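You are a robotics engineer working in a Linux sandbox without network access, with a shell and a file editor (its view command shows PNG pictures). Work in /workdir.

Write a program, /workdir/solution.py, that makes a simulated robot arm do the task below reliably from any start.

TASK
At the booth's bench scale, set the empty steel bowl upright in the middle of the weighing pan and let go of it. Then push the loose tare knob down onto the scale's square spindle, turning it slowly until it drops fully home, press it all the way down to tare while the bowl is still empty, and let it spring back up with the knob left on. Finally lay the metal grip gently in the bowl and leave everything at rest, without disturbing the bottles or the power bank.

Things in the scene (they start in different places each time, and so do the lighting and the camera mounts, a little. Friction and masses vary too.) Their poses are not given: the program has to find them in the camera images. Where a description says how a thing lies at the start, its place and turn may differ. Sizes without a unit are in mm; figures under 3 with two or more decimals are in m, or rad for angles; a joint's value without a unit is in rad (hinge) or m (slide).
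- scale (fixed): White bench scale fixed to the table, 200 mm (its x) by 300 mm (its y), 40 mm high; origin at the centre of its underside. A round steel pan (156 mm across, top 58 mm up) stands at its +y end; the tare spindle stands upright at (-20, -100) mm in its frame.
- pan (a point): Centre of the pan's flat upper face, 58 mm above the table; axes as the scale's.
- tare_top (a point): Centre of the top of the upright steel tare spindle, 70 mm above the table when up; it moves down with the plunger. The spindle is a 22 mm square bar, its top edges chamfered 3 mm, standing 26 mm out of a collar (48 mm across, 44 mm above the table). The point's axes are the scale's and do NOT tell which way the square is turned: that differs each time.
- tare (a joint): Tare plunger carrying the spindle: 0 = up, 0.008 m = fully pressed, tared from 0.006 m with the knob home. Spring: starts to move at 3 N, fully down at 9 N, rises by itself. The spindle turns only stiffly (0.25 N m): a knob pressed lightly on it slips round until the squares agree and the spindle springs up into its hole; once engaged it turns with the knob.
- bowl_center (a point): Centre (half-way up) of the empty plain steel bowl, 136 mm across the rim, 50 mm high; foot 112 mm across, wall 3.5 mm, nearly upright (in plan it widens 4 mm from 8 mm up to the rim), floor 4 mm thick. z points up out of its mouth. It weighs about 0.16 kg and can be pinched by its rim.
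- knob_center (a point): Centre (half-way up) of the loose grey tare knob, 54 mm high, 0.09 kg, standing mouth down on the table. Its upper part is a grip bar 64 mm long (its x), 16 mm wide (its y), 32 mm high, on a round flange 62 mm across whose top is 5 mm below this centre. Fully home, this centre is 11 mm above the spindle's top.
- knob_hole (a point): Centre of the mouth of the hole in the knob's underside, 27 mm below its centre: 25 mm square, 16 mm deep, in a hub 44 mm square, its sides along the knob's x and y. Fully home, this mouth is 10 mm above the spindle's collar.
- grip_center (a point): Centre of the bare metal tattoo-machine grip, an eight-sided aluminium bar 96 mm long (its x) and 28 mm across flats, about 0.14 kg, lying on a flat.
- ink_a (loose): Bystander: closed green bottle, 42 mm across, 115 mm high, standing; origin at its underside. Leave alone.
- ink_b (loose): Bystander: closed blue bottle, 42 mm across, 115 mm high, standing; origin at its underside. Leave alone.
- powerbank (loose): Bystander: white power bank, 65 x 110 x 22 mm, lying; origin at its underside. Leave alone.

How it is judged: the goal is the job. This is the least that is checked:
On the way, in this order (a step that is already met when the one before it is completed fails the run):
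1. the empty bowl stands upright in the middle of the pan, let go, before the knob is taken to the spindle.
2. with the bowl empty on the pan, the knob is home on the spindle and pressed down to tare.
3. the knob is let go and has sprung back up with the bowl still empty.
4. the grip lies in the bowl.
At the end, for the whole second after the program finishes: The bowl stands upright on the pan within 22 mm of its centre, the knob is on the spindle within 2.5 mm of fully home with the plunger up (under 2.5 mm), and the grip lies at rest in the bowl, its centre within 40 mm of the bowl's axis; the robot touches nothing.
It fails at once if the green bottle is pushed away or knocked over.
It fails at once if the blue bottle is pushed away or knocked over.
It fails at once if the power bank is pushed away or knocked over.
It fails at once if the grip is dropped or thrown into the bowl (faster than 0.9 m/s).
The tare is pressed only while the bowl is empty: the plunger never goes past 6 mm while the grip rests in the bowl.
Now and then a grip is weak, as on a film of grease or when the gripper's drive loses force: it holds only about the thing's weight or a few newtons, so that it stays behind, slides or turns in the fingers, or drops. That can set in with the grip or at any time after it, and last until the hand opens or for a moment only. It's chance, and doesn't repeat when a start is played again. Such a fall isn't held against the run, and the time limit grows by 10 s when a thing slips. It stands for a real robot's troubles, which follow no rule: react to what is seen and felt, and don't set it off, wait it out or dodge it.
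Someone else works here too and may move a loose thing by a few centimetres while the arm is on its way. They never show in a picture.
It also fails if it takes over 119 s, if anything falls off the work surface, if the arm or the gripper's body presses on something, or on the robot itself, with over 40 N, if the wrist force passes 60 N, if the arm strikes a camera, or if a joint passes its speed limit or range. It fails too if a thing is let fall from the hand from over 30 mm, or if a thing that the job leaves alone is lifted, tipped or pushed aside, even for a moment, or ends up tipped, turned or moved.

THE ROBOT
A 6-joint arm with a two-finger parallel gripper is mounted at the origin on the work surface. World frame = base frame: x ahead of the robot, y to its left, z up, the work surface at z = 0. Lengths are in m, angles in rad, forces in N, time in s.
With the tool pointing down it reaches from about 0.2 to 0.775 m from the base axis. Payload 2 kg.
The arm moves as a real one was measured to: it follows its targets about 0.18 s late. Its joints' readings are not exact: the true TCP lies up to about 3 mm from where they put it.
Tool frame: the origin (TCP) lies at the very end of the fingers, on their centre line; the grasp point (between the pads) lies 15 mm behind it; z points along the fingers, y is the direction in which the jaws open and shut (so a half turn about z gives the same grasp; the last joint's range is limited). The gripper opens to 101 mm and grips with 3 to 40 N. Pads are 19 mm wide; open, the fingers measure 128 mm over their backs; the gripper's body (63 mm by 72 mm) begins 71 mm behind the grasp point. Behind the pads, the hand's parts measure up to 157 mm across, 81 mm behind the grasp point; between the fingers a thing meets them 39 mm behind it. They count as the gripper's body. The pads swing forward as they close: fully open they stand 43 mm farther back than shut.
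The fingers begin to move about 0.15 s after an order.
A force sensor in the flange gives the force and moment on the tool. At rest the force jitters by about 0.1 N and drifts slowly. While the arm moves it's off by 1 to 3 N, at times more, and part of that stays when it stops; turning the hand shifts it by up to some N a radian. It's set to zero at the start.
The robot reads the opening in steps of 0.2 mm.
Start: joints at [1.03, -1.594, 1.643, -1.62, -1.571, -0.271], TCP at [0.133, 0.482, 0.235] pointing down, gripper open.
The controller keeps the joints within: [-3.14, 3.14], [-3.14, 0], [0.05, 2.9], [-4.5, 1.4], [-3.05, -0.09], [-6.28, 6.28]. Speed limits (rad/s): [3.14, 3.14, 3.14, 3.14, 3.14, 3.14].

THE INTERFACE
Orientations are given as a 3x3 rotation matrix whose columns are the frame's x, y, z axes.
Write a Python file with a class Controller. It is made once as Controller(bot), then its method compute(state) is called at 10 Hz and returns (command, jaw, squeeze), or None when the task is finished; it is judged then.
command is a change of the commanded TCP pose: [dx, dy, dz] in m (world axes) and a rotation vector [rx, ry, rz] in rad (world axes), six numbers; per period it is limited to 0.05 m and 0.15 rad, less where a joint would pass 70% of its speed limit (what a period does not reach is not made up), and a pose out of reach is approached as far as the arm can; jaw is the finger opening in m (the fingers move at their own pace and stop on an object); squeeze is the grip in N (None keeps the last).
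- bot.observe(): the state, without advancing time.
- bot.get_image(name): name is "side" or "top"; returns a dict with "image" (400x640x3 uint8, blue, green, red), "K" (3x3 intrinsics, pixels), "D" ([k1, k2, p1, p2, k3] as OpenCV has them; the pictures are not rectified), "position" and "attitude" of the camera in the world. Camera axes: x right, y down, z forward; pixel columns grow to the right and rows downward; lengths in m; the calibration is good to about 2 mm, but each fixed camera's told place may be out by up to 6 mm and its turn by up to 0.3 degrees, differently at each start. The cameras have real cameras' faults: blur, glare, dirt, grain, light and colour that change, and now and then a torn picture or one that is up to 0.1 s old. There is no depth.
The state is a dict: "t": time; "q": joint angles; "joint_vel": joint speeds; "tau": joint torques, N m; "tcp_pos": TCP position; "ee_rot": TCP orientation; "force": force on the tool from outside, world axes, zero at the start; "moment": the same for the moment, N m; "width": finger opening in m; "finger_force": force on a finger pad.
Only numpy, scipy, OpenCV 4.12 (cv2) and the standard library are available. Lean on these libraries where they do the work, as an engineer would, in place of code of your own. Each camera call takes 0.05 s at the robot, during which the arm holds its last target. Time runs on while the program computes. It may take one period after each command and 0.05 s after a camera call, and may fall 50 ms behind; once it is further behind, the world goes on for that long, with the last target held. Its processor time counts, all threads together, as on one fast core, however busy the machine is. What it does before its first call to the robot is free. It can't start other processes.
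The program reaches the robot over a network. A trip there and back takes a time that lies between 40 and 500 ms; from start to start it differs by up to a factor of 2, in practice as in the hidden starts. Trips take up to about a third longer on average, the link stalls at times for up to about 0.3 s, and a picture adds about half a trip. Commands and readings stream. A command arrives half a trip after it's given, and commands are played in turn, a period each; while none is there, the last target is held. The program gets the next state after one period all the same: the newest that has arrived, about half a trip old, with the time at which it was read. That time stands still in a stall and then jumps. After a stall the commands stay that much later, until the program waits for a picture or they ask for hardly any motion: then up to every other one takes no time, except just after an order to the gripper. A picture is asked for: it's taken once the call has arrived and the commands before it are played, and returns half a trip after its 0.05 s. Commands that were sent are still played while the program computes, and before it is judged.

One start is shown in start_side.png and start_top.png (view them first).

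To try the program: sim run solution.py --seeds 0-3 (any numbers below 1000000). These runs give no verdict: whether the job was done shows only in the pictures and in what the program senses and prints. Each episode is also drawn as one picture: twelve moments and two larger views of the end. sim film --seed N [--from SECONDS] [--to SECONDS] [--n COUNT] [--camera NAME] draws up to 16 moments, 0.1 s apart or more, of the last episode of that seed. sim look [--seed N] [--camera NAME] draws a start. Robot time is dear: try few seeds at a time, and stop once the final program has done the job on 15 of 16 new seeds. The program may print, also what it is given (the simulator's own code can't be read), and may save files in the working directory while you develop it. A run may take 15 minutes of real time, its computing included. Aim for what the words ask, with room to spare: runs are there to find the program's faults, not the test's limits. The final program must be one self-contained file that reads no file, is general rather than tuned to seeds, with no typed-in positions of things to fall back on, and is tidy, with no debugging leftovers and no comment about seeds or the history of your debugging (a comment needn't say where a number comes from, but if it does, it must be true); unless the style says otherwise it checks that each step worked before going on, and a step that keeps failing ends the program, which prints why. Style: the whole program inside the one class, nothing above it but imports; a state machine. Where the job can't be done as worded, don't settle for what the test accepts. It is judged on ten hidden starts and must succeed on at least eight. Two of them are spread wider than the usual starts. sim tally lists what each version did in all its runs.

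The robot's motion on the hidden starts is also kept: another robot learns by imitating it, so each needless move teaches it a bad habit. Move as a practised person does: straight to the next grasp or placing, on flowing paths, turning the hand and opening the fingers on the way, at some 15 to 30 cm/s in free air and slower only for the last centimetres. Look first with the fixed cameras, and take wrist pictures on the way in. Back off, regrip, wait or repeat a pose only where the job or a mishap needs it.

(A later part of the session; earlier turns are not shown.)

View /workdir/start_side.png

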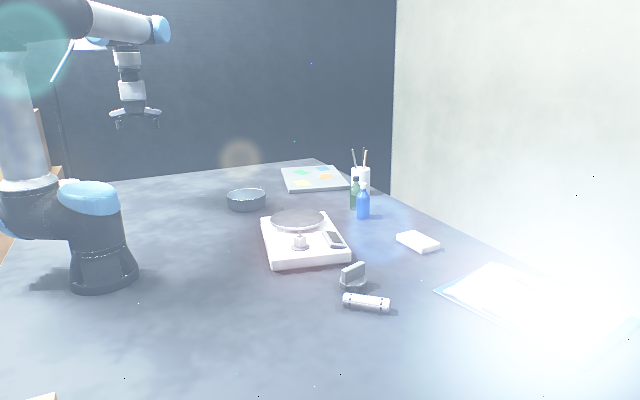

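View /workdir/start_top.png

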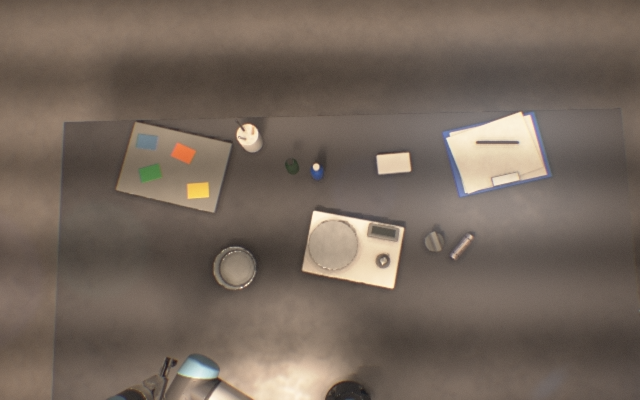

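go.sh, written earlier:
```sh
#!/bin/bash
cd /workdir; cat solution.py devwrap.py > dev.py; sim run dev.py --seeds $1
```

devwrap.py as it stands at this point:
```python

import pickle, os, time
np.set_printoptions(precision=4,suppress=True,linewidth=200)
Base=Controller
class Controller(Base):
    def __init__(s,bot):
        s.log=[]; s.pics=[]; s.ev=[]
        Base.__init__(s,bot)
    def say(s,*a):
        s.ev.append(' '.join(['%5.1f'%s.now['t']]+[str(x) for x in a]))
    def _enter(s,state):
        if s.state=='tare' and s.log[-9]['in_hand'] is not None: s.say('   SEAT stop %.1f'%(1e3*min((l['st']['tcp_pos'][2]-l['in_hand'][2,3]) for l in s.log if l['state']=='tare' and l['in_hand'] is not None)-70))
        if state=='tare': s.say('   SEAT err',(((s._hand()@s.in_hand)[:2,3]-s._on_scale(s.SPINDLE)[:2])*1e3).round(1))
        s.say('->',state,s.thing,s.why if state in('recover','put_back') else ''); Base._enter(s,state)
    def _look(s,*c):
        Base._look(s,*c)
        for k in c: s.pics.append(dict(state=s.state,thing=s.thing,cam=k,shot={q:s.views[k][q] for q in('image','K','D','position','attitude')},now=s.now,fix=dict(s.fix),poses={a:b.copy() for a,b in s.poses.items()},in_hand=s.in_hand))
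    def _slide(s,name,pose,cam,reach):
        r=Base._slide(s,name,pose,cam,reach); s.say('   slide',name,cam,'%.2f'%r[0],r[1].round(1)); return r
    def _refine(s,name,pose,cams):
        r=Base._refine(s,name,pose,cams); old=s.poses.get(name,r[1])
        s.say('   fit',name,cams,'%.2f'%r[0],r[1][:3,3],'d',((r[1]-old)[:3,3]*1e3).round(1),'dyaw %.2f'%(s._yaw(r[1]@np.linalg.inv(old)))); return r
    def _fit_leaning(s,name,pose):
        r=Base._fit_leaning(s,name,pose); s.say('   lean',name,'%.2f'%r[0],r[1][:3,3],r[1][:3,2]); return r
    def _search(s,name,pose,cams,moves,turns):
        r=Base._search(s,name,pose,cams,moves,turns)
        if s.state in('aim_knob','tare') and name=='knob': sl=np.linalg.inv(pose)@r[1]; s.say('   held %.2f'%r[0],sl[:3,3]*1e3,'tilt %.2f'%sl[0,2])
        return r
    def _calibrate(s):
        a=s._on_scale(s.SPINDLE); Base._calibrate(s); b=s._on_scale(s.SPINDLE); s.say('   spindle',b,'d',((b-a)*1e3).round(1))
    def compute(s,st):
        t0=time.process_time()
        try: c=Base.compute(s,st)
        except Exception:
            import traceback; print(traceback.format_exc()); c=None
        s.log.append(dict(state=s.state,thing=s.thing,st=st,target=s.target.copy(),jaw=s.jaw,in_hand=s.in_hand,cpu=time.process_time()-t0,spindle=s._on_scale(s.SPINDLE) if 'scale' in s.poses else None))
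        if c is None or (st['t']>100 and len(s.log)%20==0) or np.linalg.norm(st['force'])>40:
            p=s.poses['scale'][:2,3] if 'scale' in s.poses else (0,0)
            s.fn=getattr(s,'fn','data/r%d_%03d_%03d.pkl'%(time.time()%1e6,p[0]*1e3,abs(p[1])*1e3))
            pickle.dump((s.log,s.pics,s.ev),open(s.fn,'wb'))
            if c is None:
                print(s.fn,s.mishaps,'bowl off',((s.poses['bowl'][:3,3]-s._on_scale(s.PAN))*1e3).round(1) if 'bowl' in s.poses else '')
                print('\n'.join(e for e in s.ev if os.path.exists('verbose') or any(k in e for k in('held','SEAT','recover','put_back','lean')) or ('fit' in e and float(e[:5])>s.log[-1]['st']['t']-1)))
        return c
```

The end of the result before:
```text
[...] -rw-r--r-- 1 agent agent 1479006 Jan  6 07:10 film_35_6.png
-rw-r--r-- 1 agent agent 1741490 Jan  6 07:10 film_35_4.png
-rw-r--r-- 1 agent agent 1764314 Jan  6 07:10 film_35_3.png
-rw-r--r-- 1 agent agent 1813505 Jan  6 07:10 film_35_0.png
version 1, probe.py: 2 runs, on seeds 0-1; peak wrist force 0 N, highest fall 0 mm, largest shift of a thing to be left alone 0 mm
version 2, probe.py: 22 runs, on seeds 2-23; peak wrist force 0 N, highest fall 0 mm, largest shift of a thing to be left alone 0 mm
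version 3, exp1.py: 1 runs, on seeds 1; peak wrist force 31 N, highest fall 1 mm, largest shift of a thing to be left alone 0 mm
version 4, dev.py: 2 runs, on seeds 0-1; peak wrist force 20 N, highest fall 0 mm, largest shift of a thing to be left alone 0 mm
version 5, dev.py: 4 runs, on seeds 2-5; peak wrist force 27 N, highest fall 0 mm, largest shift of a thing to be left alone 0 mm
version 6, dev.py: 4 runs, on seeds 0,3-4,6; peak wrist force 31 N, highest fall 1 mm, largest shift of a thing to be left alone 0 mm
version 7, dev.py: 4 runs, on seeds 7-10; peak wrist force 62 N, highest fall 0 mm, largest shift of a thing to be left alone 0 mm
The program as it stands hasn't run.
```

```bash
cd /workdir && sed -n 322,650p solution.py
```

View /workdir/pics/film_39_7.png

```text
        self.thing = {"bowl": "knob", "knob": "grip"}[self.thing]
        return "reach"

    def _mishap(self, why):
        self.why = why
        self.mishaps[self.thing] += 1
        return "recover"

    def _dropped(self, why):
        print(f"{self.thing}: {why}")
        self._mishap(why)
        return "put_back"

    def _retry_seating(self, why):
        self._dropped(why)
        return "aim_knob" if self.mishaps["knob"] == 1 else "put_back"

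    @staticmethod
    def _give_up(why):
        print("Stopped:", why)

    def _in_place(self, name):
        """Whether the bowl stands in the middle of the pan, or the grip lies in the bowl."""
        pose = self.poses[name]
        if name == "knob":
            return False
        if name == "bowl":
            return np.linalg.norm(pose[:3, 3] - self._on_scale(self.PAN)) < 0.012 and pose[2, 2] > 0.99
        return np.linalg.norm(pose[:3, 3] - self.poses["bowl"][:3, 3]) < 0.03

    def _landed(self, goal):
        """Whether a thing that touched early is over its place and nearly down."""
        off = self.now["tcp_pos"] - goal[:3, 3]
        return not self._hand_is_empty() and np.linalg.norm(off[:2]) < 0.006 and off[2] < 0.025

    # ------------------------------------------------------------------ grasps

    def _grasp_pose(self):
        """The grasp of the present thing that is clear of the scale and needs the least turning."""
        pose, spec = self.poses[self.thing], self.THINGS[self.thing]
        down = np.diag([1.0, -1.0, -1.0, 1.0])
        if self.thing == "bowl":
            pinch = self._pose([0, self.WALL_RADIUS, spec["hold"]])
            pinch[:3, :3] = self._turn([-self.WALL_LEAN, 0, 0])
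            yaw = self._yaw(self.target) - self._yaw(pose)
            grasps = [self._pose(yaw=yaw + a) @ pinch for a in np.radians(np.arange(0, 360, 15))]
        else:
            grasps = [self._pose([0, 0, spec["hold"]])]
        options = [pose @ g @ self._pose(yaw=a) @ down for g in grasps for a in (0, np.pi)]

        def cost(option):
            fingers = option[:3, 3] + np.outer([-1, 1], option[:3, 1]) * (spec["open"] / 2 + 0.014)
            blocked = any(f[2] < self._support(f, margin=0.015) for f in fingers)
            far_side = (option[:2, 3] - pose[:2, 3]) @ pose[:2, 3] / np.linalg.norm(pose[:2, 3])
            turn = Rotation.from_matrix(option[:3, :3] @ self.target[:3, :3].T).magnitude()
            return turn + 10 * blocked + 30 * max(far_side + 0.03, 0)

        return min(options, key=cost)

    def _centred(self, in_hand):
        """A bar's pose in the hand once the pads have squared it up and centred it."""
        pose = self._pose([in_hand[0, 3], 0, in_hand[2, 3]], 0 if in_hand[0, 0] > 0 else np.pi)
        return pose @ np.diag([1.0, -1.0, -1.0, 1.0])

    def _holding(self, place, yaw=None):
        """The hand pose that has the held thing upright at a place."""
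        if yaw is None:
            yaw = self._yaw(self.target @ self.in_hand)
        return self._pose(place, yaw) @ np.linalg.inv(self.in_hand)

    def _hand_is_empty(self):
        return self.now["width"] < 0.0012

    def _let_go(self, opening):
        yield from self._wait(1)
        self.jaw, self.in_hand = opening, None
        yield from self._wait(2)

    # ------------------------------------------------------------------ motion

    def _command(self, pose):
        move = pose[:3, 3] - self.target[:3, 3]
        turn = Rotation.from_matrix(pose[:3, :3] @ self.target[:3, :3].T).as_rotvec()
        self.target = pose.copy()
        return np.concatenate([move, turn]), self.jaw, self.squeeze

    def _wait(self, periods):
        for _ in range(periods):
            yield self._command(self.target)

    def _withdraw(self):
        """Move up and back towards the base, out of the cameras' way."""
        pose = self._pose(self.target[:3, 3], self._yaw(self.target)) @ np.diag([1.0, -1.0, -1.0, 1.0])
        radius = np.linalg.norm(pose[:2, 3])
        pose[:3, 3] = [*pose[:2, 3] * max(0.3, radius - 0.22) / radius, 0.19]
        yield from self._fly(pose, over=self.CLEAR + 0.01)

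    def _fly(self, goal, over=None, gently=False, speed=SPEED, limit=14.0):
        """Move to a pose, crossing no lower than `over`. Returns what went wrong, if anything."""
        start = self.target
        turn = Rotation.from_matrix(goal[:3, :3] @ start[:3, :3].T).as_rotvec()
        angle = np.linalg.norm(turn) + 1e-9
        first, last = np.append(start[:3, 3], 0), np.append(goal[:3, 3], angle * self.TURN_ARM)
        corners = [first, last]
        if over is not None:
            corners[1:1] = [np.array([*p[:2], max(p[2], over), p[3]]) for p in (first, last)]
        steps = self._timed(self._rounded(corners), speed, gently)
        for i, step in enumerate(steps):
            force = self.now["force"] - self.calm
            landing = gently and np.linalg.norm(self.now["tcp_pos"][:2] - goal[:2, 3]) < 0.01 and i > 5
            if i > 5 and (np.linalg.norm(force) > limit or (landing and force[2] > 7)):
                yield from self._give_way()
                return "it struck something"
            if self.in_hand is not None and self.now["width"] < self.THINGS[self.thing]["thick"] - 0.0024:
                yield from self._brake(step[:3] - self.target[:3, 3])
                return "it slipped out"
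            pose = self._pose(step[:3])
            pose[:3, :3] = self._turn(turn * step[3] / last[3]) @ start[:3, :3]
            yield self._command(pose)
        return None

    def _give_way(self):
        """Take back the travel that the arm has not yet made."""
        back = self.now["tcp_pos"] - self.target[:3, 3]
        count = 1 + int(np.linalg.norm(back) / 0.035)
        for _ in range(count):
            yield self._command(self._pose(back / count) @ self.target)

    def _brake(self, step):
        for share in (0.7, 0.4, 0.15):
            yield self._command(self._pose(share * step) @ self.target)

    @staticmethod
    def _rounded(corners, radius=0.05):
        """A polyline with its corners rounded off."""
        corners = [c for i, c in enumerate(corners) if i == 0 or np.linalg.norm(c - corners[i - 1]) > 1e-5]
        path = [corners[0]]
        u = np.linspace(0, 1, 40)[:, None]
        for i in range(1, len(corners) - 1):
            ends = []
            for j in (i - 1, i + 1):
                leg = corners[j] - corners[i]
                share = 0.8 if j in (0, len(corners) - 1) else 0.5
                ends.append(leg * min(share, radius / np.linalg.norm(leg)))
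            path.extend(corners[i] + (1 - u) ** 2 * ends[0] + u ** 2 * ends[1])
        return np.array(path + [corners[-1]])

    def _timed(self, path, speed, gently):
        """Points along a path, a period apart, within the limits of speed and acceleration."""
        along = np.append(0, np.cumsum(np.linalg.norm(np.diff(path, axis=0), axis=1)))
        if along[-1] < 1e-4:
            return path[-1:]
        s, ds = np.linspace(0, along[-1], 3 + int(along[-1] / 0.002), retstep=True)
        points = np.column_stack([np.interp(s, along, column) for column in path.T])
        bend = np.linalg.norm(np.diff(points, 2, axis=0), axis=1) / ds ** 2
        cap = np.minimum(speed, np.sqrt(1.5 * self.ACCELERATION / (bend + 1e-9)))
        if gently:
            cap = np.minimum(cap, 0.025 + 2.8 * (s[-1] - s[1:-1]))
        cap = np.pad(cap, 1)
        v = np.sqrt((cap ** 2 + 2 * self.ACCELERATION * np.abs(s[:, None] - s)).min(1))
        t = np.append(0, np.cumsum(2 * ds / (v[1:] + v[:-1])))
        ticks = np.linspace(0, t[-1], 1 + int(np.ceil(t[-1] / self.PERIOD)))[1:]
        return np.column_stack([np.interp(ticks, t, column) for column in points.T])

    # ------------------------------------------------------------------ geometry

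    @staticmethod
    def _turn(vector):
        return cv2.Rodrigues(np.asarray(vector, float))[0]

    def _pose(self, place=(0, 0, 0), yaw=0.0):
        pose = np.eye(4)
        pose[:3, :3], pose[:3, 3] = self._turn([0, 0, yaw]), place
        return pose

    @staticmethod
    def _yaw(pose):
        return np.arctan2(pose[1, 0], pose[0, 0])

    @staticmethod
    def _half_turn(angle):
        return (angle + np.pi / 2) % np.pi - np.pi / 2

    @staticmethod
    def _apply(pose, points):
        return points @ pose[:3, :3].T + pose[:3, 3]

    def _hand(self):
        pose = self._pose(self.now["tcp_pos"])
        pose[:3, :3] = self.now["ee_rot"]
        return pose

    def _wrench(self):
        return np.concatenate([self.now["force"], self.now["moment"]])

    def _on_scale(self, point):
        return self._apply(self.poses["scale"], point)

    def _support(self, point, margin=0.0):
        """Height of the table, the scale's deck or its pan under a point."""
        local = self._apply(np.linalg.inv(self.poses["scale"]), point)[:2]
        if np.linalg.norm(local - self.PAN[:2]) < 0.078 + margin:
            return self.PAN[2]
        return self.DECK if np.all(np.abs(local) < np.array([0.10, 0.15]) + margin) else 0.0

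    # ------------------------------------------------------------------ finding things

    def _find_all(self):
        """Place the scale and the things, and tie the two cameras together. Returns what is missing."""
        self.ties, self.marks["side"] = [], []
        plan = self._plan()
        score, pose = max((self._refine("scale", pose, ["top"]) for _, pose in self._candidates("scale", plan, 2)),
                          key=lambda fit: fit[0])
        if score < self.SEEN:
            return "scale"
        self.poses["scale"] = pose
        self._tie("scale", self.SPINDLE, 12, 0.3)
        self._sight_wrist("side", 0.5)
        for name, spec in self.THINGS.items():
            if not self._find(name, plan=plan):
                return name
            self.plainness[name] = self._refine(name, self.poses[name], spec["cameras"][:1])[0]
        return None

    def _find(self, name, plan=None, fallen=False):
        """Search the whole table for a thing; a fallen one may be on the scale or lean on it."""
        fits = []
        for likeness, pose in self._candidates(name, plan or self._plan(), 6):
            middle = self.THINGS[name]["height"] * 0.7
            rest = self._support(pose[:3, 3]) if fallen else 0.0
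            pose[:3, 3] = self._along_sight(pose[:3, 3], rest + middle) - [0, 0, middle]
            score, pose = self._search(name, pose, ["top", "side"], self._lattice(0.012, 0.002),
                                       self._yaws(name, 0.12, 2))
            fits.append((score + likeness, pose))
        fits.sort(key=lambda fit: -fit[0])
        score, pose = self._refine(name, fits[0][1], ["top", "side"])
        if fallen:
            leaning = max((self._fit_leaning(name, p) for _, p in fits[:2]), key=lambda fit: fit[0])
            if leaning[0] > score + 0.08:
                score, pose = leaning
        if score >= self.SEEN:
            self.poses[name] = pose
        return score >= self.SEEN

    def _fit_leaning(self, name, pose):
        """Fit a thing at any height and lean, along the top camera's line of sight."""
        rises = [self._along_sight(pose[:3, 3], z) - pose[:3, 3] for z in np.arange(0, 0.07, 0.004)]
        moves = (self._lattice(0.012, 0.003)[:, None] + rises).reshape(-1, 3)
        leans = [lean * np.array([np.cos(a), np.sin(a), 0])
                 for lean in (0.15, 0.3, 0.45) for a in np.radians(np.arange(0, 360, 45))]
        score, pose = self._search(name, pose, ["top", "side"], moves, [np.zeros(3)] + leans)
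        for size in (1, 1, 0.5):
            turns = 0.06 * size * np.vstack([np.zeros(3), np.eye(3), -np.eye(3)])
            moves = 0.0015 * size * np.mgrid[-2:3, -2:3, -2:3].reshape(3, -1).T
            score, pose = self._search(name, pose, ["top", "side"], moves, turns)
        return score, pose

    def _recheck(self):
        """Look at the present thing past the hand; if it has moved, look again and follow it."""
        name, cameras = self.thing, self.THINGS[self.thing]["cameras"]
        self._look(cameras[0])
        if name == "bowl":
            self._sight_wrist("top", 1.5)
        if self.plainness[name] < self.SEEN and not self.mishaps[name]:
            return True
        old = self.poses[name]
        seen = self._track(name, cameras[:1], 0.066)
        if seen is not None and np.linalg.norm(seen[:2, 3] - old[:2, 3]) < 0.006:
            if abs(self._yaw(seen @ np.linalg.inv(old))) < 0.13:
                return True
        self._look(cameras[-1])
        seen = self._track(name, cameras, 0.066, 0.55 * self.plainness[name] if name != "bowl" else 0.4)
        if seen is not None:
            self.poses[name] = seen
        return seen is not None

    def _track(self, name, cameras, reach, least=0.0, near=None):
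        """A thing's pose near its last place in the latest pictures, or None if it does not show."""
        near = self.poses[name] if near is None else near
        _, pose = self._search(name, near, cameras, self._lattice(reach, 0.003), self._yaws(name, 0.15, 4))
        score, pose = self._refine(name, pose, cameras)
        return pose if score > max(least, 0.85 * self.SEEN) else None

    def _follow_bowl(self, reach):
        seen = self._track("bowl", ["top"], reach)
        if seen is not None:
            self.poses["bowl"] = seen
        return seen is not None

    def _sight_held_knob(self):
        """Measure where along its bar the knob is held. False if it has slid down or tilted."""
        pose = self._hand() @ self.in_hand
        grid = np.mgrid[-0.024:0.0241:0.0005, -0.022:0.0051:0.001].reshape(2, -1).T
        moves = grid[:, :1] * pose[:3, 0] + grid[:, 1:] * pose[:3, 2]
        score, seen = self._search("knob", pose, ["side"], moves, [a * pose[:3, 1] for a in (0, -0.2, 0.2, -0.4, 0.4)])
        slip = np.linalg.inv(pose) @ seen
        if score < 0.8 * self.SEEN:
            return True
        if slip[2, 3] < -0.012 or slip[2, 2] < 0.99:
            return False
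        self.in_hand = self.in_hand @ self._pose([slip[0, 3], 0, 0])
        return True

    def _knob_shows_at(self, pose, height):
        """Whether the side camera sees the held knob's mouth near a height, rather than well above it."""
        self._look("side")
        rises = np.arange(height - 0.003, height + 0.024, 0.001) - pose[2, 3]
        moves = (self._lattice(0.002, 0.001)[:, None] + np.outer(rises, [0, 0, 1])).reshape(-1, 3)
        return self._search("knob", pose, ["side"], moves, [np.zeros(3)])[1][2, 3] < height + 0.005

    # ------------------------------------------------------------------ cameras

    def _look(self, *cameras):
        for camera in cameras:
            shot = self.bot.get_image(camera)
            self.now = self.bot.observe()
            image = shot["image"].astype(np.float32)
            gray = cv2.cvtColor(image, cv2.COLOR_BGR2GRAY)
            field = self._field(gray, 0.5 * (image[..., 0] - image[..., 2]))
            self.views[camera] = view = dict(shot, gray=gray)
            hidden = self._arm_mask(camera)
            field = np.dstack([field, self._lines(gray)])
            view["arm"] = np.dstack([field, 0 * hidden])
            view["table"] = np.dstack([field * (1 - hidden[..., None]), hidden])

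    def _arm_mask(self, camera):
        """The pixels covered by the forearm, the wrist and the gripper's body."""
        q = self.now["q"]
        wrist = self._hand() @ self._pose(yaw=-q[5])
```

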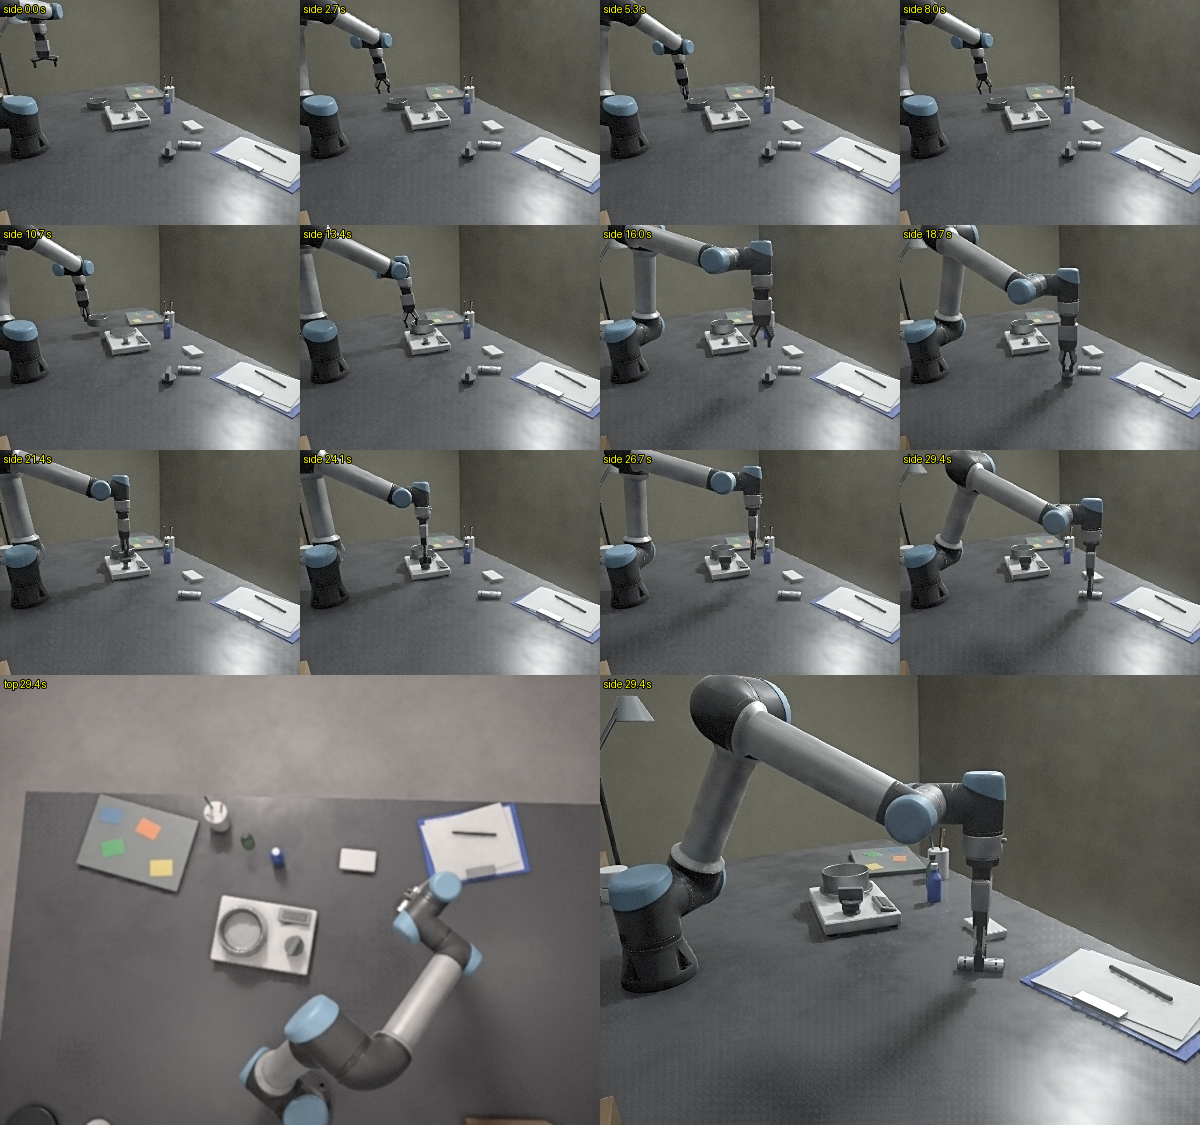

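```bash
cd /workdir && sim film --seed 7 --from 27.9 --to 29.4 --n 16 --camera side; ls -t pics | head -2
```

```text
picture: /workdir/pics/part_0_7.png
part_0_7.png
film_39_10.png
```

View /workdir/pics/part_0_7.png

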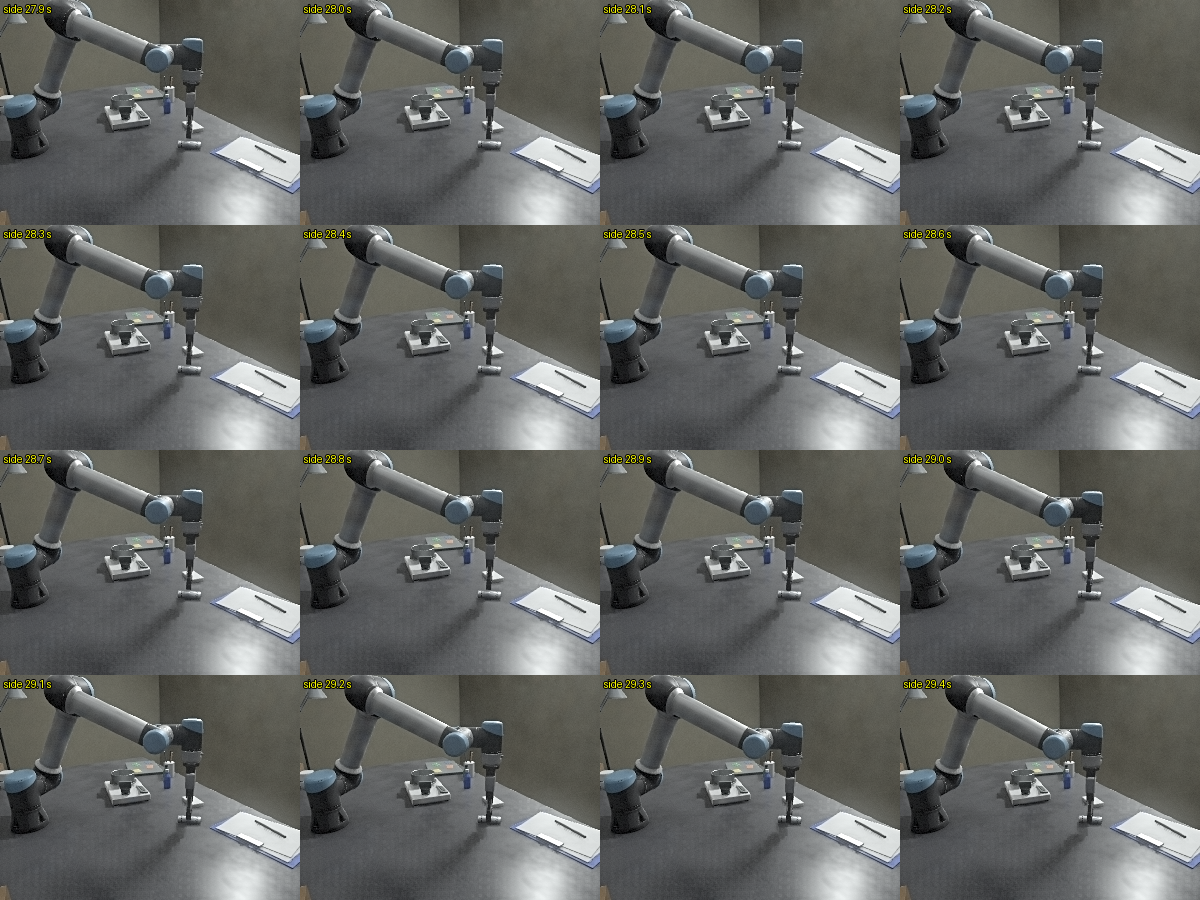

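```bash
cd /workdir && sim film --seed 7 --from 25 --to 29.4 --n 4 --camera top; ls -t pics | head -2; cat > t14.py <<'E'
import pickle,numpy as np,cv2,sys
exec(open('solution.py').read())
print(open('t4.py').read())
E
cat t4.py; cat show2.py
```

```text
picture: /workdir/pics/part_1_7.png
part_1_7.png
part_0_7.png
import pickle,glob,time,numpy as np,cv2
cv2.setNumThreads(1)
exec(open('solution.py').read())
np.set_printoptions(precision=3,suppress=True,linewidth=200)
class Bot:
    def observe(s): return s.st
    def get_image(s,c): return s.ims[c][0]
b=Bot(); C=None
for fn in sorted(glob.glob('data/s*.pkl')):
    b.st,b.ims=pickle.load(open(fn,'rb')); C=Controller(b)
    t=time.process_time(); C._look('top','side'); m=C._find_all()
    print(fn[-7:-4],m,{k:np.r_[v[:2,3],C._yaw(v)] for k,v in C.poses.items()}.values(),np.array(list(C.plainness.values())),len(C.marks['side']),'%.2f'%(time.process_time()-t))
import pickle,sys,numpy as np,cv2
exec(open('solution.py').read())
class Bot:
    def observe(s): return s.st
    def get_image(s,c): return s.im
b=Bot(); b.st=pickle.load(open('data/s000.pkl','rb'))[0]; C=Controller(b); T=[]
for arg in sys.argv[1:]:
  fn,idx=arg.split(':'); log,pics,ev=pickle.load(open(fn,'rb'))
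  for i in map(int,idx.split(',')):
    p=pics[i]; b.im=p['shot']; b.st=p['now']; cam=p['cam']; C.fix=pics[-1]['fix']; C._look(cam)
    th=p['thing']; pose=p['poses'][th] if p['in_hand'] is None else C._hand()@p['in_hand']
    c=C._project(cam,pose[:3,3]+[0,0,.03])[0].round(); f=6
    a=cv2.resize(cv2.getRectSubPix(b.im['image'],(81,71),tuple(c)),None,fx=f,fy=f,interpolation=cv2.INTER_CUBIC)
    a=(255*(a/255.)**(np.log(.45)/np.log(a.mean()/255))).astype(np.uint8)
    for u in C._project(cam,C._edges(th,pose,C._camera(cam)[0])[0])[::2]: cv2.circle(a,tuple(np.round((u-c+[40.5,35.5])*f-.5).astype(int)),1,(0,0,255),-1)
    cv2.putText(a,f"{fn[-11:-4]} {i} {p['now']['t']:.1f} {p['state']} {th}",(5,20),0,.6,(0,0,255),2); T.append(a)
T+=[T[0]*0]*(-len(T)%4)
cv2.imwrite('pics/a.png',np.vstack([np.hstack(T[i:i+4]) for i in range(0,len(T),4)]))
```

View /workdir/pics/part_1_7.png

```bash
cd /workdir && OMP_NUM_THREADS=1 python3 t4.py
```

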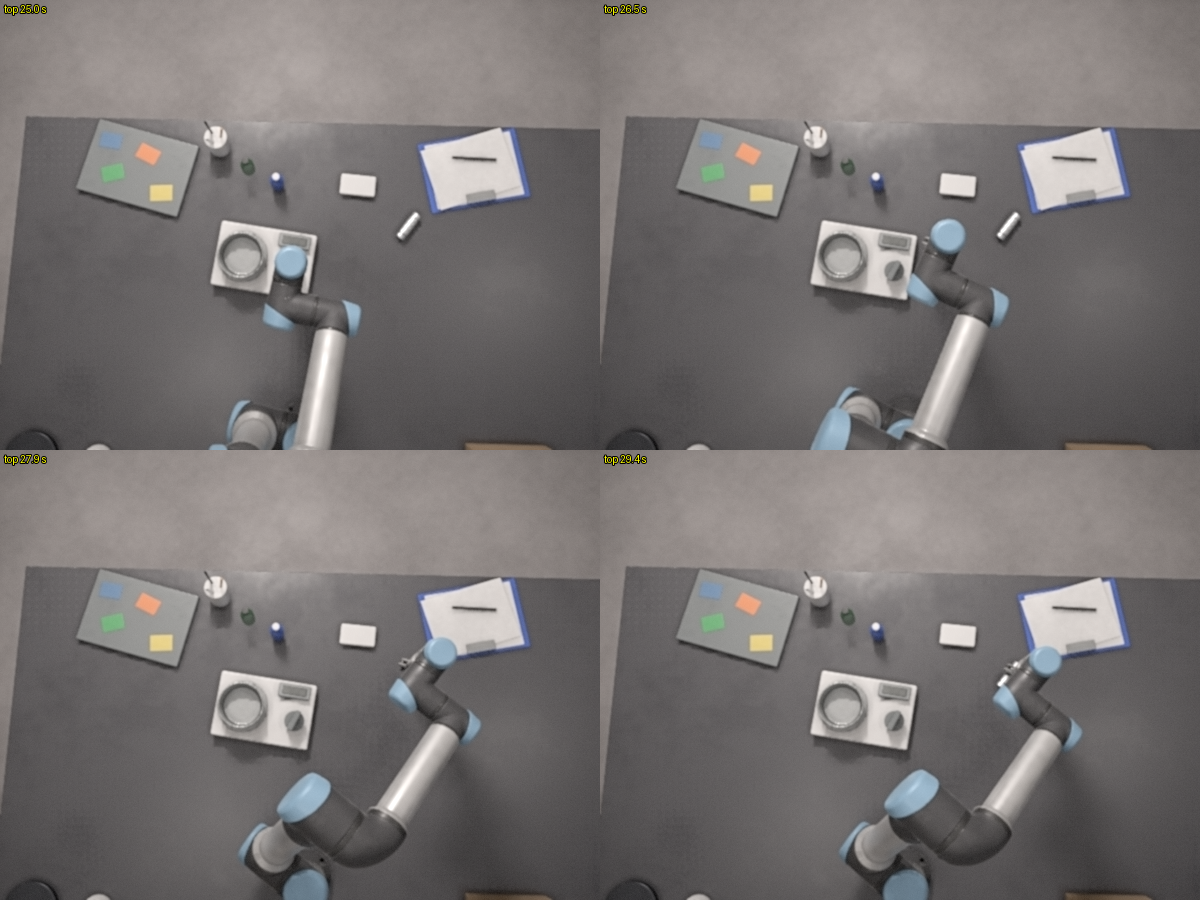

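```text
000 None dict_values([array([0.574, 0.145, 0.227]), array([0.478, 0.393, 0.   ]), array([ 0.402, -0.269,  0.524]), array([ 0.535, -0.275,  2.094])]) [1.086 0.712 0.484] 1 0.60
001 None dict_values([array([ 0.57 , -0.044, -0.24 ]), array([0.519, 0.478, 0.   ]), array([ 0.526, -0.318, -0.041]), array([ 0.365, -0.24 ,  1.529])]) [1.1   0.743 0.581] 1 0.62
002 None dict_values([array([ 0.518,  0.099, -0.203]), array([0.51 , 0.382, 0.   ]), array([ 0.551, -0.344,  1.156]), array([ 0.407, -0.249,  2.234])]) [0.907 0.857 0.597] 1 0.61
003 None dict_values([array([ 0.497,  0.123, -0.209]), array([0.509, 0.386, 0.   ]), array([ 0.46 , -0.265,  1.192]), array([ 0.579, -0.357,  2.424])]) [1.198 0.602 0.497] 1 0.56
004 None dict_values([array([0.575, 0.081, 0.037]), array([0.422, 0.431, 0.   ]), array([ 0.625, -0.259,  2.593]), array([ 0.333, -0.278,  0.381])]) [1.056 0.932 0.536] 1 0.80
005 None dict_values([array([ 0.607,  0.03 , -0.107]), array([0.543, 0.325, 0.   ]), array([ 0.366, -0.383,  1.533]), array([ 0.601, -0.326,  1.18 ])]) [1.007 0.854 0.665] 1 0.56
006 None dict_values([array([ 0.613,  0.113, -0.052]), array([0.438, 0.479, 0.   ]), array([ 0.492, -0.299,  1.189]), array([ 0.553, -0.24 ,  2.254])]) [1.095 0.685 0.399] 1 0.62
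007 None dict_values([array([0.637, 0.107, 0.149]), array([0.521, 0.456, 0.   ]), array([ 0.321, -0.4  ,  2.037]), array([ 0.511, -0.35 ,  2.361])]) [1.258 0.884 0.493] 1 0.57
008 None dict_values([array([ 0.491,  0.142, -0.137]), array([0.396, 0.419, 0.   ]), array([ 0.498, -0.327,  0.944]), array([ 0.613, -0.304,  2.476])]) [1.143 0.797 0.541] 1 0.64
009 None dict_values([array([ 0.63 , -0.102,  0.139]), array([0.433, 0.515, 0.   ]), array([ 0.527, -0.349,  2.319]), array([ 0.436, -0.327,  1.199])]) [0.879 0.769 0.622] 1 0.58
010 None dict_values([array([ 0.508,  0.111, -0.233]), array([0.45, 0.44, 0.  ]), array([ 0.459, -0.445,  2.459]), array([ 0.539, -0.37 ,  1.802])]) [1.215 0.833 0.495] 1 0.58
011 None dict_values([array([ 0.601,  0.072, -0.173]), array([0.355, 0.331, 0.   ]), array([ 0.572, -0.31 ,  2.568]), array([ 0.389, -0.412,  1.626])]) [0.813 0.821 0.45 ] 1 0.61
012 None dict_values([array([ 0.557, -0.04 , -0.122]), array([0.481, 0.284, 0.   ]), array([ 0.637, -0.27 ,  2.344]), array([ 0.465, -0.373,  1.491])]) [1.    0.704 0.6  ] 1 0.56
013 None dict_values([array([ 0.535,  0.073, -0.167]), array([0.478, 0.371, 0.   ]), array([ 0.626, -0.327,  0.228]), array([ 0.347, -0.311,  2.501])]) [1.241 0.781 0.541] 1 0.70
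014 None dict_values([array([ 0.549,  0.067, -0.076]), array([0.461, 0.366, 0.   ]), array([ 0.589, -0.263,  1.915]), array([ 0.47 , -0.344,  1.491])]) [1.161 0.737 0.495] 1 0.73
015 None dict_values([array([ 0.512,  0.038, -0.227]), array([0.385, 0.32 , 0.   ]), array([ 0.577, -0.263,  1.999]), array([ 0.508, -0.32 ,  1.872])]) [1.177 0.691 0.46 ] 1 0.49
016 None dict_values([array([ 0.616, -0.07 ,  0.179]), array([0.545, 0.313, 0.   ]), array([ 0.538, -0.319,  1.618]), array([ 0.464, -0.217,  1.574])]) [1.06  0.555 0.482] 1 0.47
017 None dict_values([array([ 0.572,  0.04 , -0.064]), array([0.415, 0.405, 0.   ]), array([ 0.521, -0.364,  2.573]), array([ 0.436, -0.351,  1.035])]) [0.85  0.634 0.458] 1 0.57
018 None dict_values([array([ 0.628, -0.066,  0.021]), array([0.501, 0.264, 0.   ]), array([ 0.365, -0.457,  0.757]), array([ 0.5  , -0.376,  2.254])]) [1.197 0.856 0.511] 1 0.47
019 None dict_values([array([ 0.592,  0.044, -0.215]), array([0.493, 0.484, 0.   ]), array([ 0.432, -0.306,  2.958]), array([ 0.575, -0.421,  1.796])]) [1.19  0.74  0.441] 1 0.49
020 None dict_values([array([ 0.583, -0.03 , -0.206]), array([0.571, 0.296, 0.   ]), array([ 0.459, -0.448,  1.296]), array([ 0.523, -0.345,  1.872])]) [1.201 0.813 0.519] 1 0.57
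021 None dict_values([array([ 0.66 ,  0.08 , -0.207]), array([0.458, 0.296, 0.   ]), array([ 0.515, -0.442,  2.473]), array([ 0.397, -0.29 ,  0.9  ])]) [0.915 0.658 0.44 ] 1 0.59
022 None dict_values([array([0.543, 0.024, 0.073]), array([0.509, 0.299, 0.   ]), array([ 0.656, -0.259,  2.713]), array([ 0.521, -0.295,  1.327])]) [1.08  0.802 0.551] 1 0.45
023 None dict_values([array([ 0.663,  0.016, -0.201]), array([0.433, 0.35 , 0.   ]), array([ 0.4  , -0.315,  2.671]), array([ 0.631, -0.299,  2.646])]) [1.099 0.804 0.551] 1 0.46
```

```bash
cd /workdir && python3 - <<'E'
s=open('devwrap.py').read()
s=s.replace("or np.linalg.norm(st['force'])>40:","or np.linalg.norm(st['force'])>40 or (s.state=='grasp' and s.log[-2]['state']!='grasp') or (s.state in('recover','put_back') and s.log[-2]['state']!=s.state):")
open('devwrap.py','w').write(s)
E
./go.sh 7; ls -t data | head -1; python3 -c "
import pickle,glob,os
f=max(glob.glob('data/r*'),key=os.path.getmtime); log,pics,ev=pickle.load(open(f,'rb')); print('\n'.join(ev)); print([(i,p['state'],p['thing'],p['cam']) for i,p in enumerate(pics)])"
```

```text
seed 7: stopped at 29.29 s: the force at the wrist passed 60 N (29.29 s, 1.12 s of it while the program computed)
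  peaks (forces smoothed over 0.04 s; joint_speed as a share of its limit): {'wrist_N': 61.58, 'joint_speed': 0.32}
  printed:
    bowl: it slipped out
seed 7 drawn, picture: /workdir/pics/film_40_7.png
1 run
r219730_491_139.pkl
  0.5    fit scale ['top'] 1.08 [0.4928 0.1398 0.    ] d [0. 0. 0.] dyaw 0.00
  0.5    fit scale ['top'] 0.48 [0.5092 0.272  0.    ] d [0. 0. 0.] dyaw -0.00
  0.5    slide scale side 0.85 [-2.3 -0.1]
  0.5    spindle [0.4559 0.0448 0.07  ] d [-3.5  1.4  0. ]
  0.5    slide hand side 0.76 [-0.6  0.7]
  0.5    spindle [0.4575 0.0453 0.07  ] d [1.6 0.5 0. ]
  0.5    fit bowl ['top', 'side'] 0.83 [ 0.3963  0.4185 -0.    ] d [0. 0. 0.] dyaw 0.00
  0.5    fit bowl ('top',) 1.14 [ 0.3963  0.4185 -0.    ] d [0. 0. 0.] dyaw 0.00
  0.5    fit knob ['top', 'side'] 0.76 [ 0.4974 -0.327   0.    ] d [0. 0. 0.] dyaw 0.00
  0.5    fit knob ('side',) 0.80 [ 0.4979 -0.326   0.    ] d [0.5 1.  0. ] dyaw -0.03
  0.5    fit grip ['top', 'side'] 0.50 [ 0.6123 -0.3047  0.    ] d [0. 0. 0.] dyaw -0.00
  0.5    fit grip ('side',) 0.54 [ 0.6163 -0.2995  0.    ] d [4.  5.2 0. ] dyaw -0.14
  0.5 -> reach bowl 
  3.0    slide cap top 1.04 [-1.2  1. ]
  3.0    spindle [0.4578 0.0435 0.07  ] d [ 0.3 -1.8  0. ]
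  3.0    fit bowl ('top',) 0.84 [0.398  0.4165 0.    ] d [1. 0. 0.] dyaw -0.00
  3.0 -> grasp bowl 
  4.6 -> aim_bowl bowl 
  5.6 -> put_back bowl it slipped out
  6.0 -> recover bowl it slipped out
  6.6    slide cap top 1.03 [1.2 0.4]
  6.6    spindle [0.4583 0.0449 0.07  ] d [0.5 1.4 0. ]
  6.6    fit bowl ('top',) 0.76 [0.3987 0.4115 0.    ] d [ 1.2 -6.5  0. ] dyaw -0.00
  6.9    fit bowl ('top', 'side') 0.58 [0.398  0.4115 0.    ] d [ 0.5 -6.5  0. ] dyaw -0.00
  6.9 -> reach bowl 
  8.3    slide cap top 1.05 [-0.3  0. ]
  8.3    spindle [0.4583 0.0447 0.07  ] d [-0.  -0.2  0. ]
  8.3    fit bowl ('top',) 0.85 [0.398  0.4112 0.    ] d [0. 0. 0.] dyaw -0.00
  8.3 -> grasp bowl 
 10.0 -> aim_bowl bowl 
 12.2    slide cap top 0.88 [0.  0.5]
 12.2    spindle [0.4589 0.0448 0.07  ] d [0.6 0.1 0. ]
 12.2    fit bowl ['top'] 0.50 [0.4995 0.2072 0.0764] d [ 101.  -204.2   76.4] dyaw -0.00
 12.2 -> set_bowl bowl 
 13.3    slide cap top 0.86 [ 0.7 -0.1]
 13.3    spindle [0.4589 0.0461 0.07  ] d [-0.   1.3  0. ]
 13.3    fit bowl ['top'] 0.52 [0.5012 0.2058 0.058 ] d [ 0. -1.  0.] dyaw 0.00
 13.3 -> reach knob 
 16.5    fit knob ('side',) 0.77 [ 0.4995 -0.3257  0.    ] d [0.7 0.  0. ] dyaw -0.03
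 16.5 -> grasp knob 
 18.2    slide cap top 0.81 [-0.5 -0.6]
 18.2    spindle [0.4583 0.0455 0.07  ] d [-0.6 -0.6  0. ]
 18.2    fit bowl ['top'] 0.70 [0.5    0.2055 0.058 ] d [-1.   0.3  0. ] dyaw 0.00
 18.2 -> aim_knob knob 
 20.9    slide hand side 0.56 [-0.2 -0.4]
 20.9    spindle [0.4584 0.0455 0.07  ] d [ 0.2 -0.1  0. ]
 20.9    held 0.32 [ 1. -0.  1.] tilt -0.00
 20.9 -> seat knob 
 23.7    SEAT err [1.8 2.2]
 23.7 -> tare knob 
 25.2    SEAT stop -24.8
 25.2 -> reach grip 
 27.9    fit grip ('side',) 0.53 [ 0.5989 -0.3249  0.    ] d [-13.5 -20.    0. ] dyaw -0.01
 28.2    fit grip ('side',) 0.51 [ 0.5984 -0.3256  0.    ] d [-14.  -20.7   0. ] dyaw -0.00
 28.2 -> grasp grip 
[(0, 'survey', 'bowl', 'top'), (1, 'survey', 'bowl', 'side'), (2, 'reach', 'bowl', 'top'), (3, 'recover', 'bowl', 'top'), (4, 'recover', 'bowl', 'side'), (5, 'reach', 'bowl', 'top'), (6, 'aim_bowl', 'bowl', 'top'), (7, 'set_bowl', 'bowl', 'top'), (8, 'reach', 'knob', 'side'), (9, 'grasp', 'knob', 'top'), (10, 'aim_knob', 'knob', 'side'), (11, 'reach', 'grip', 'side'), (12, 'reach', 'grip', 'side')]
```

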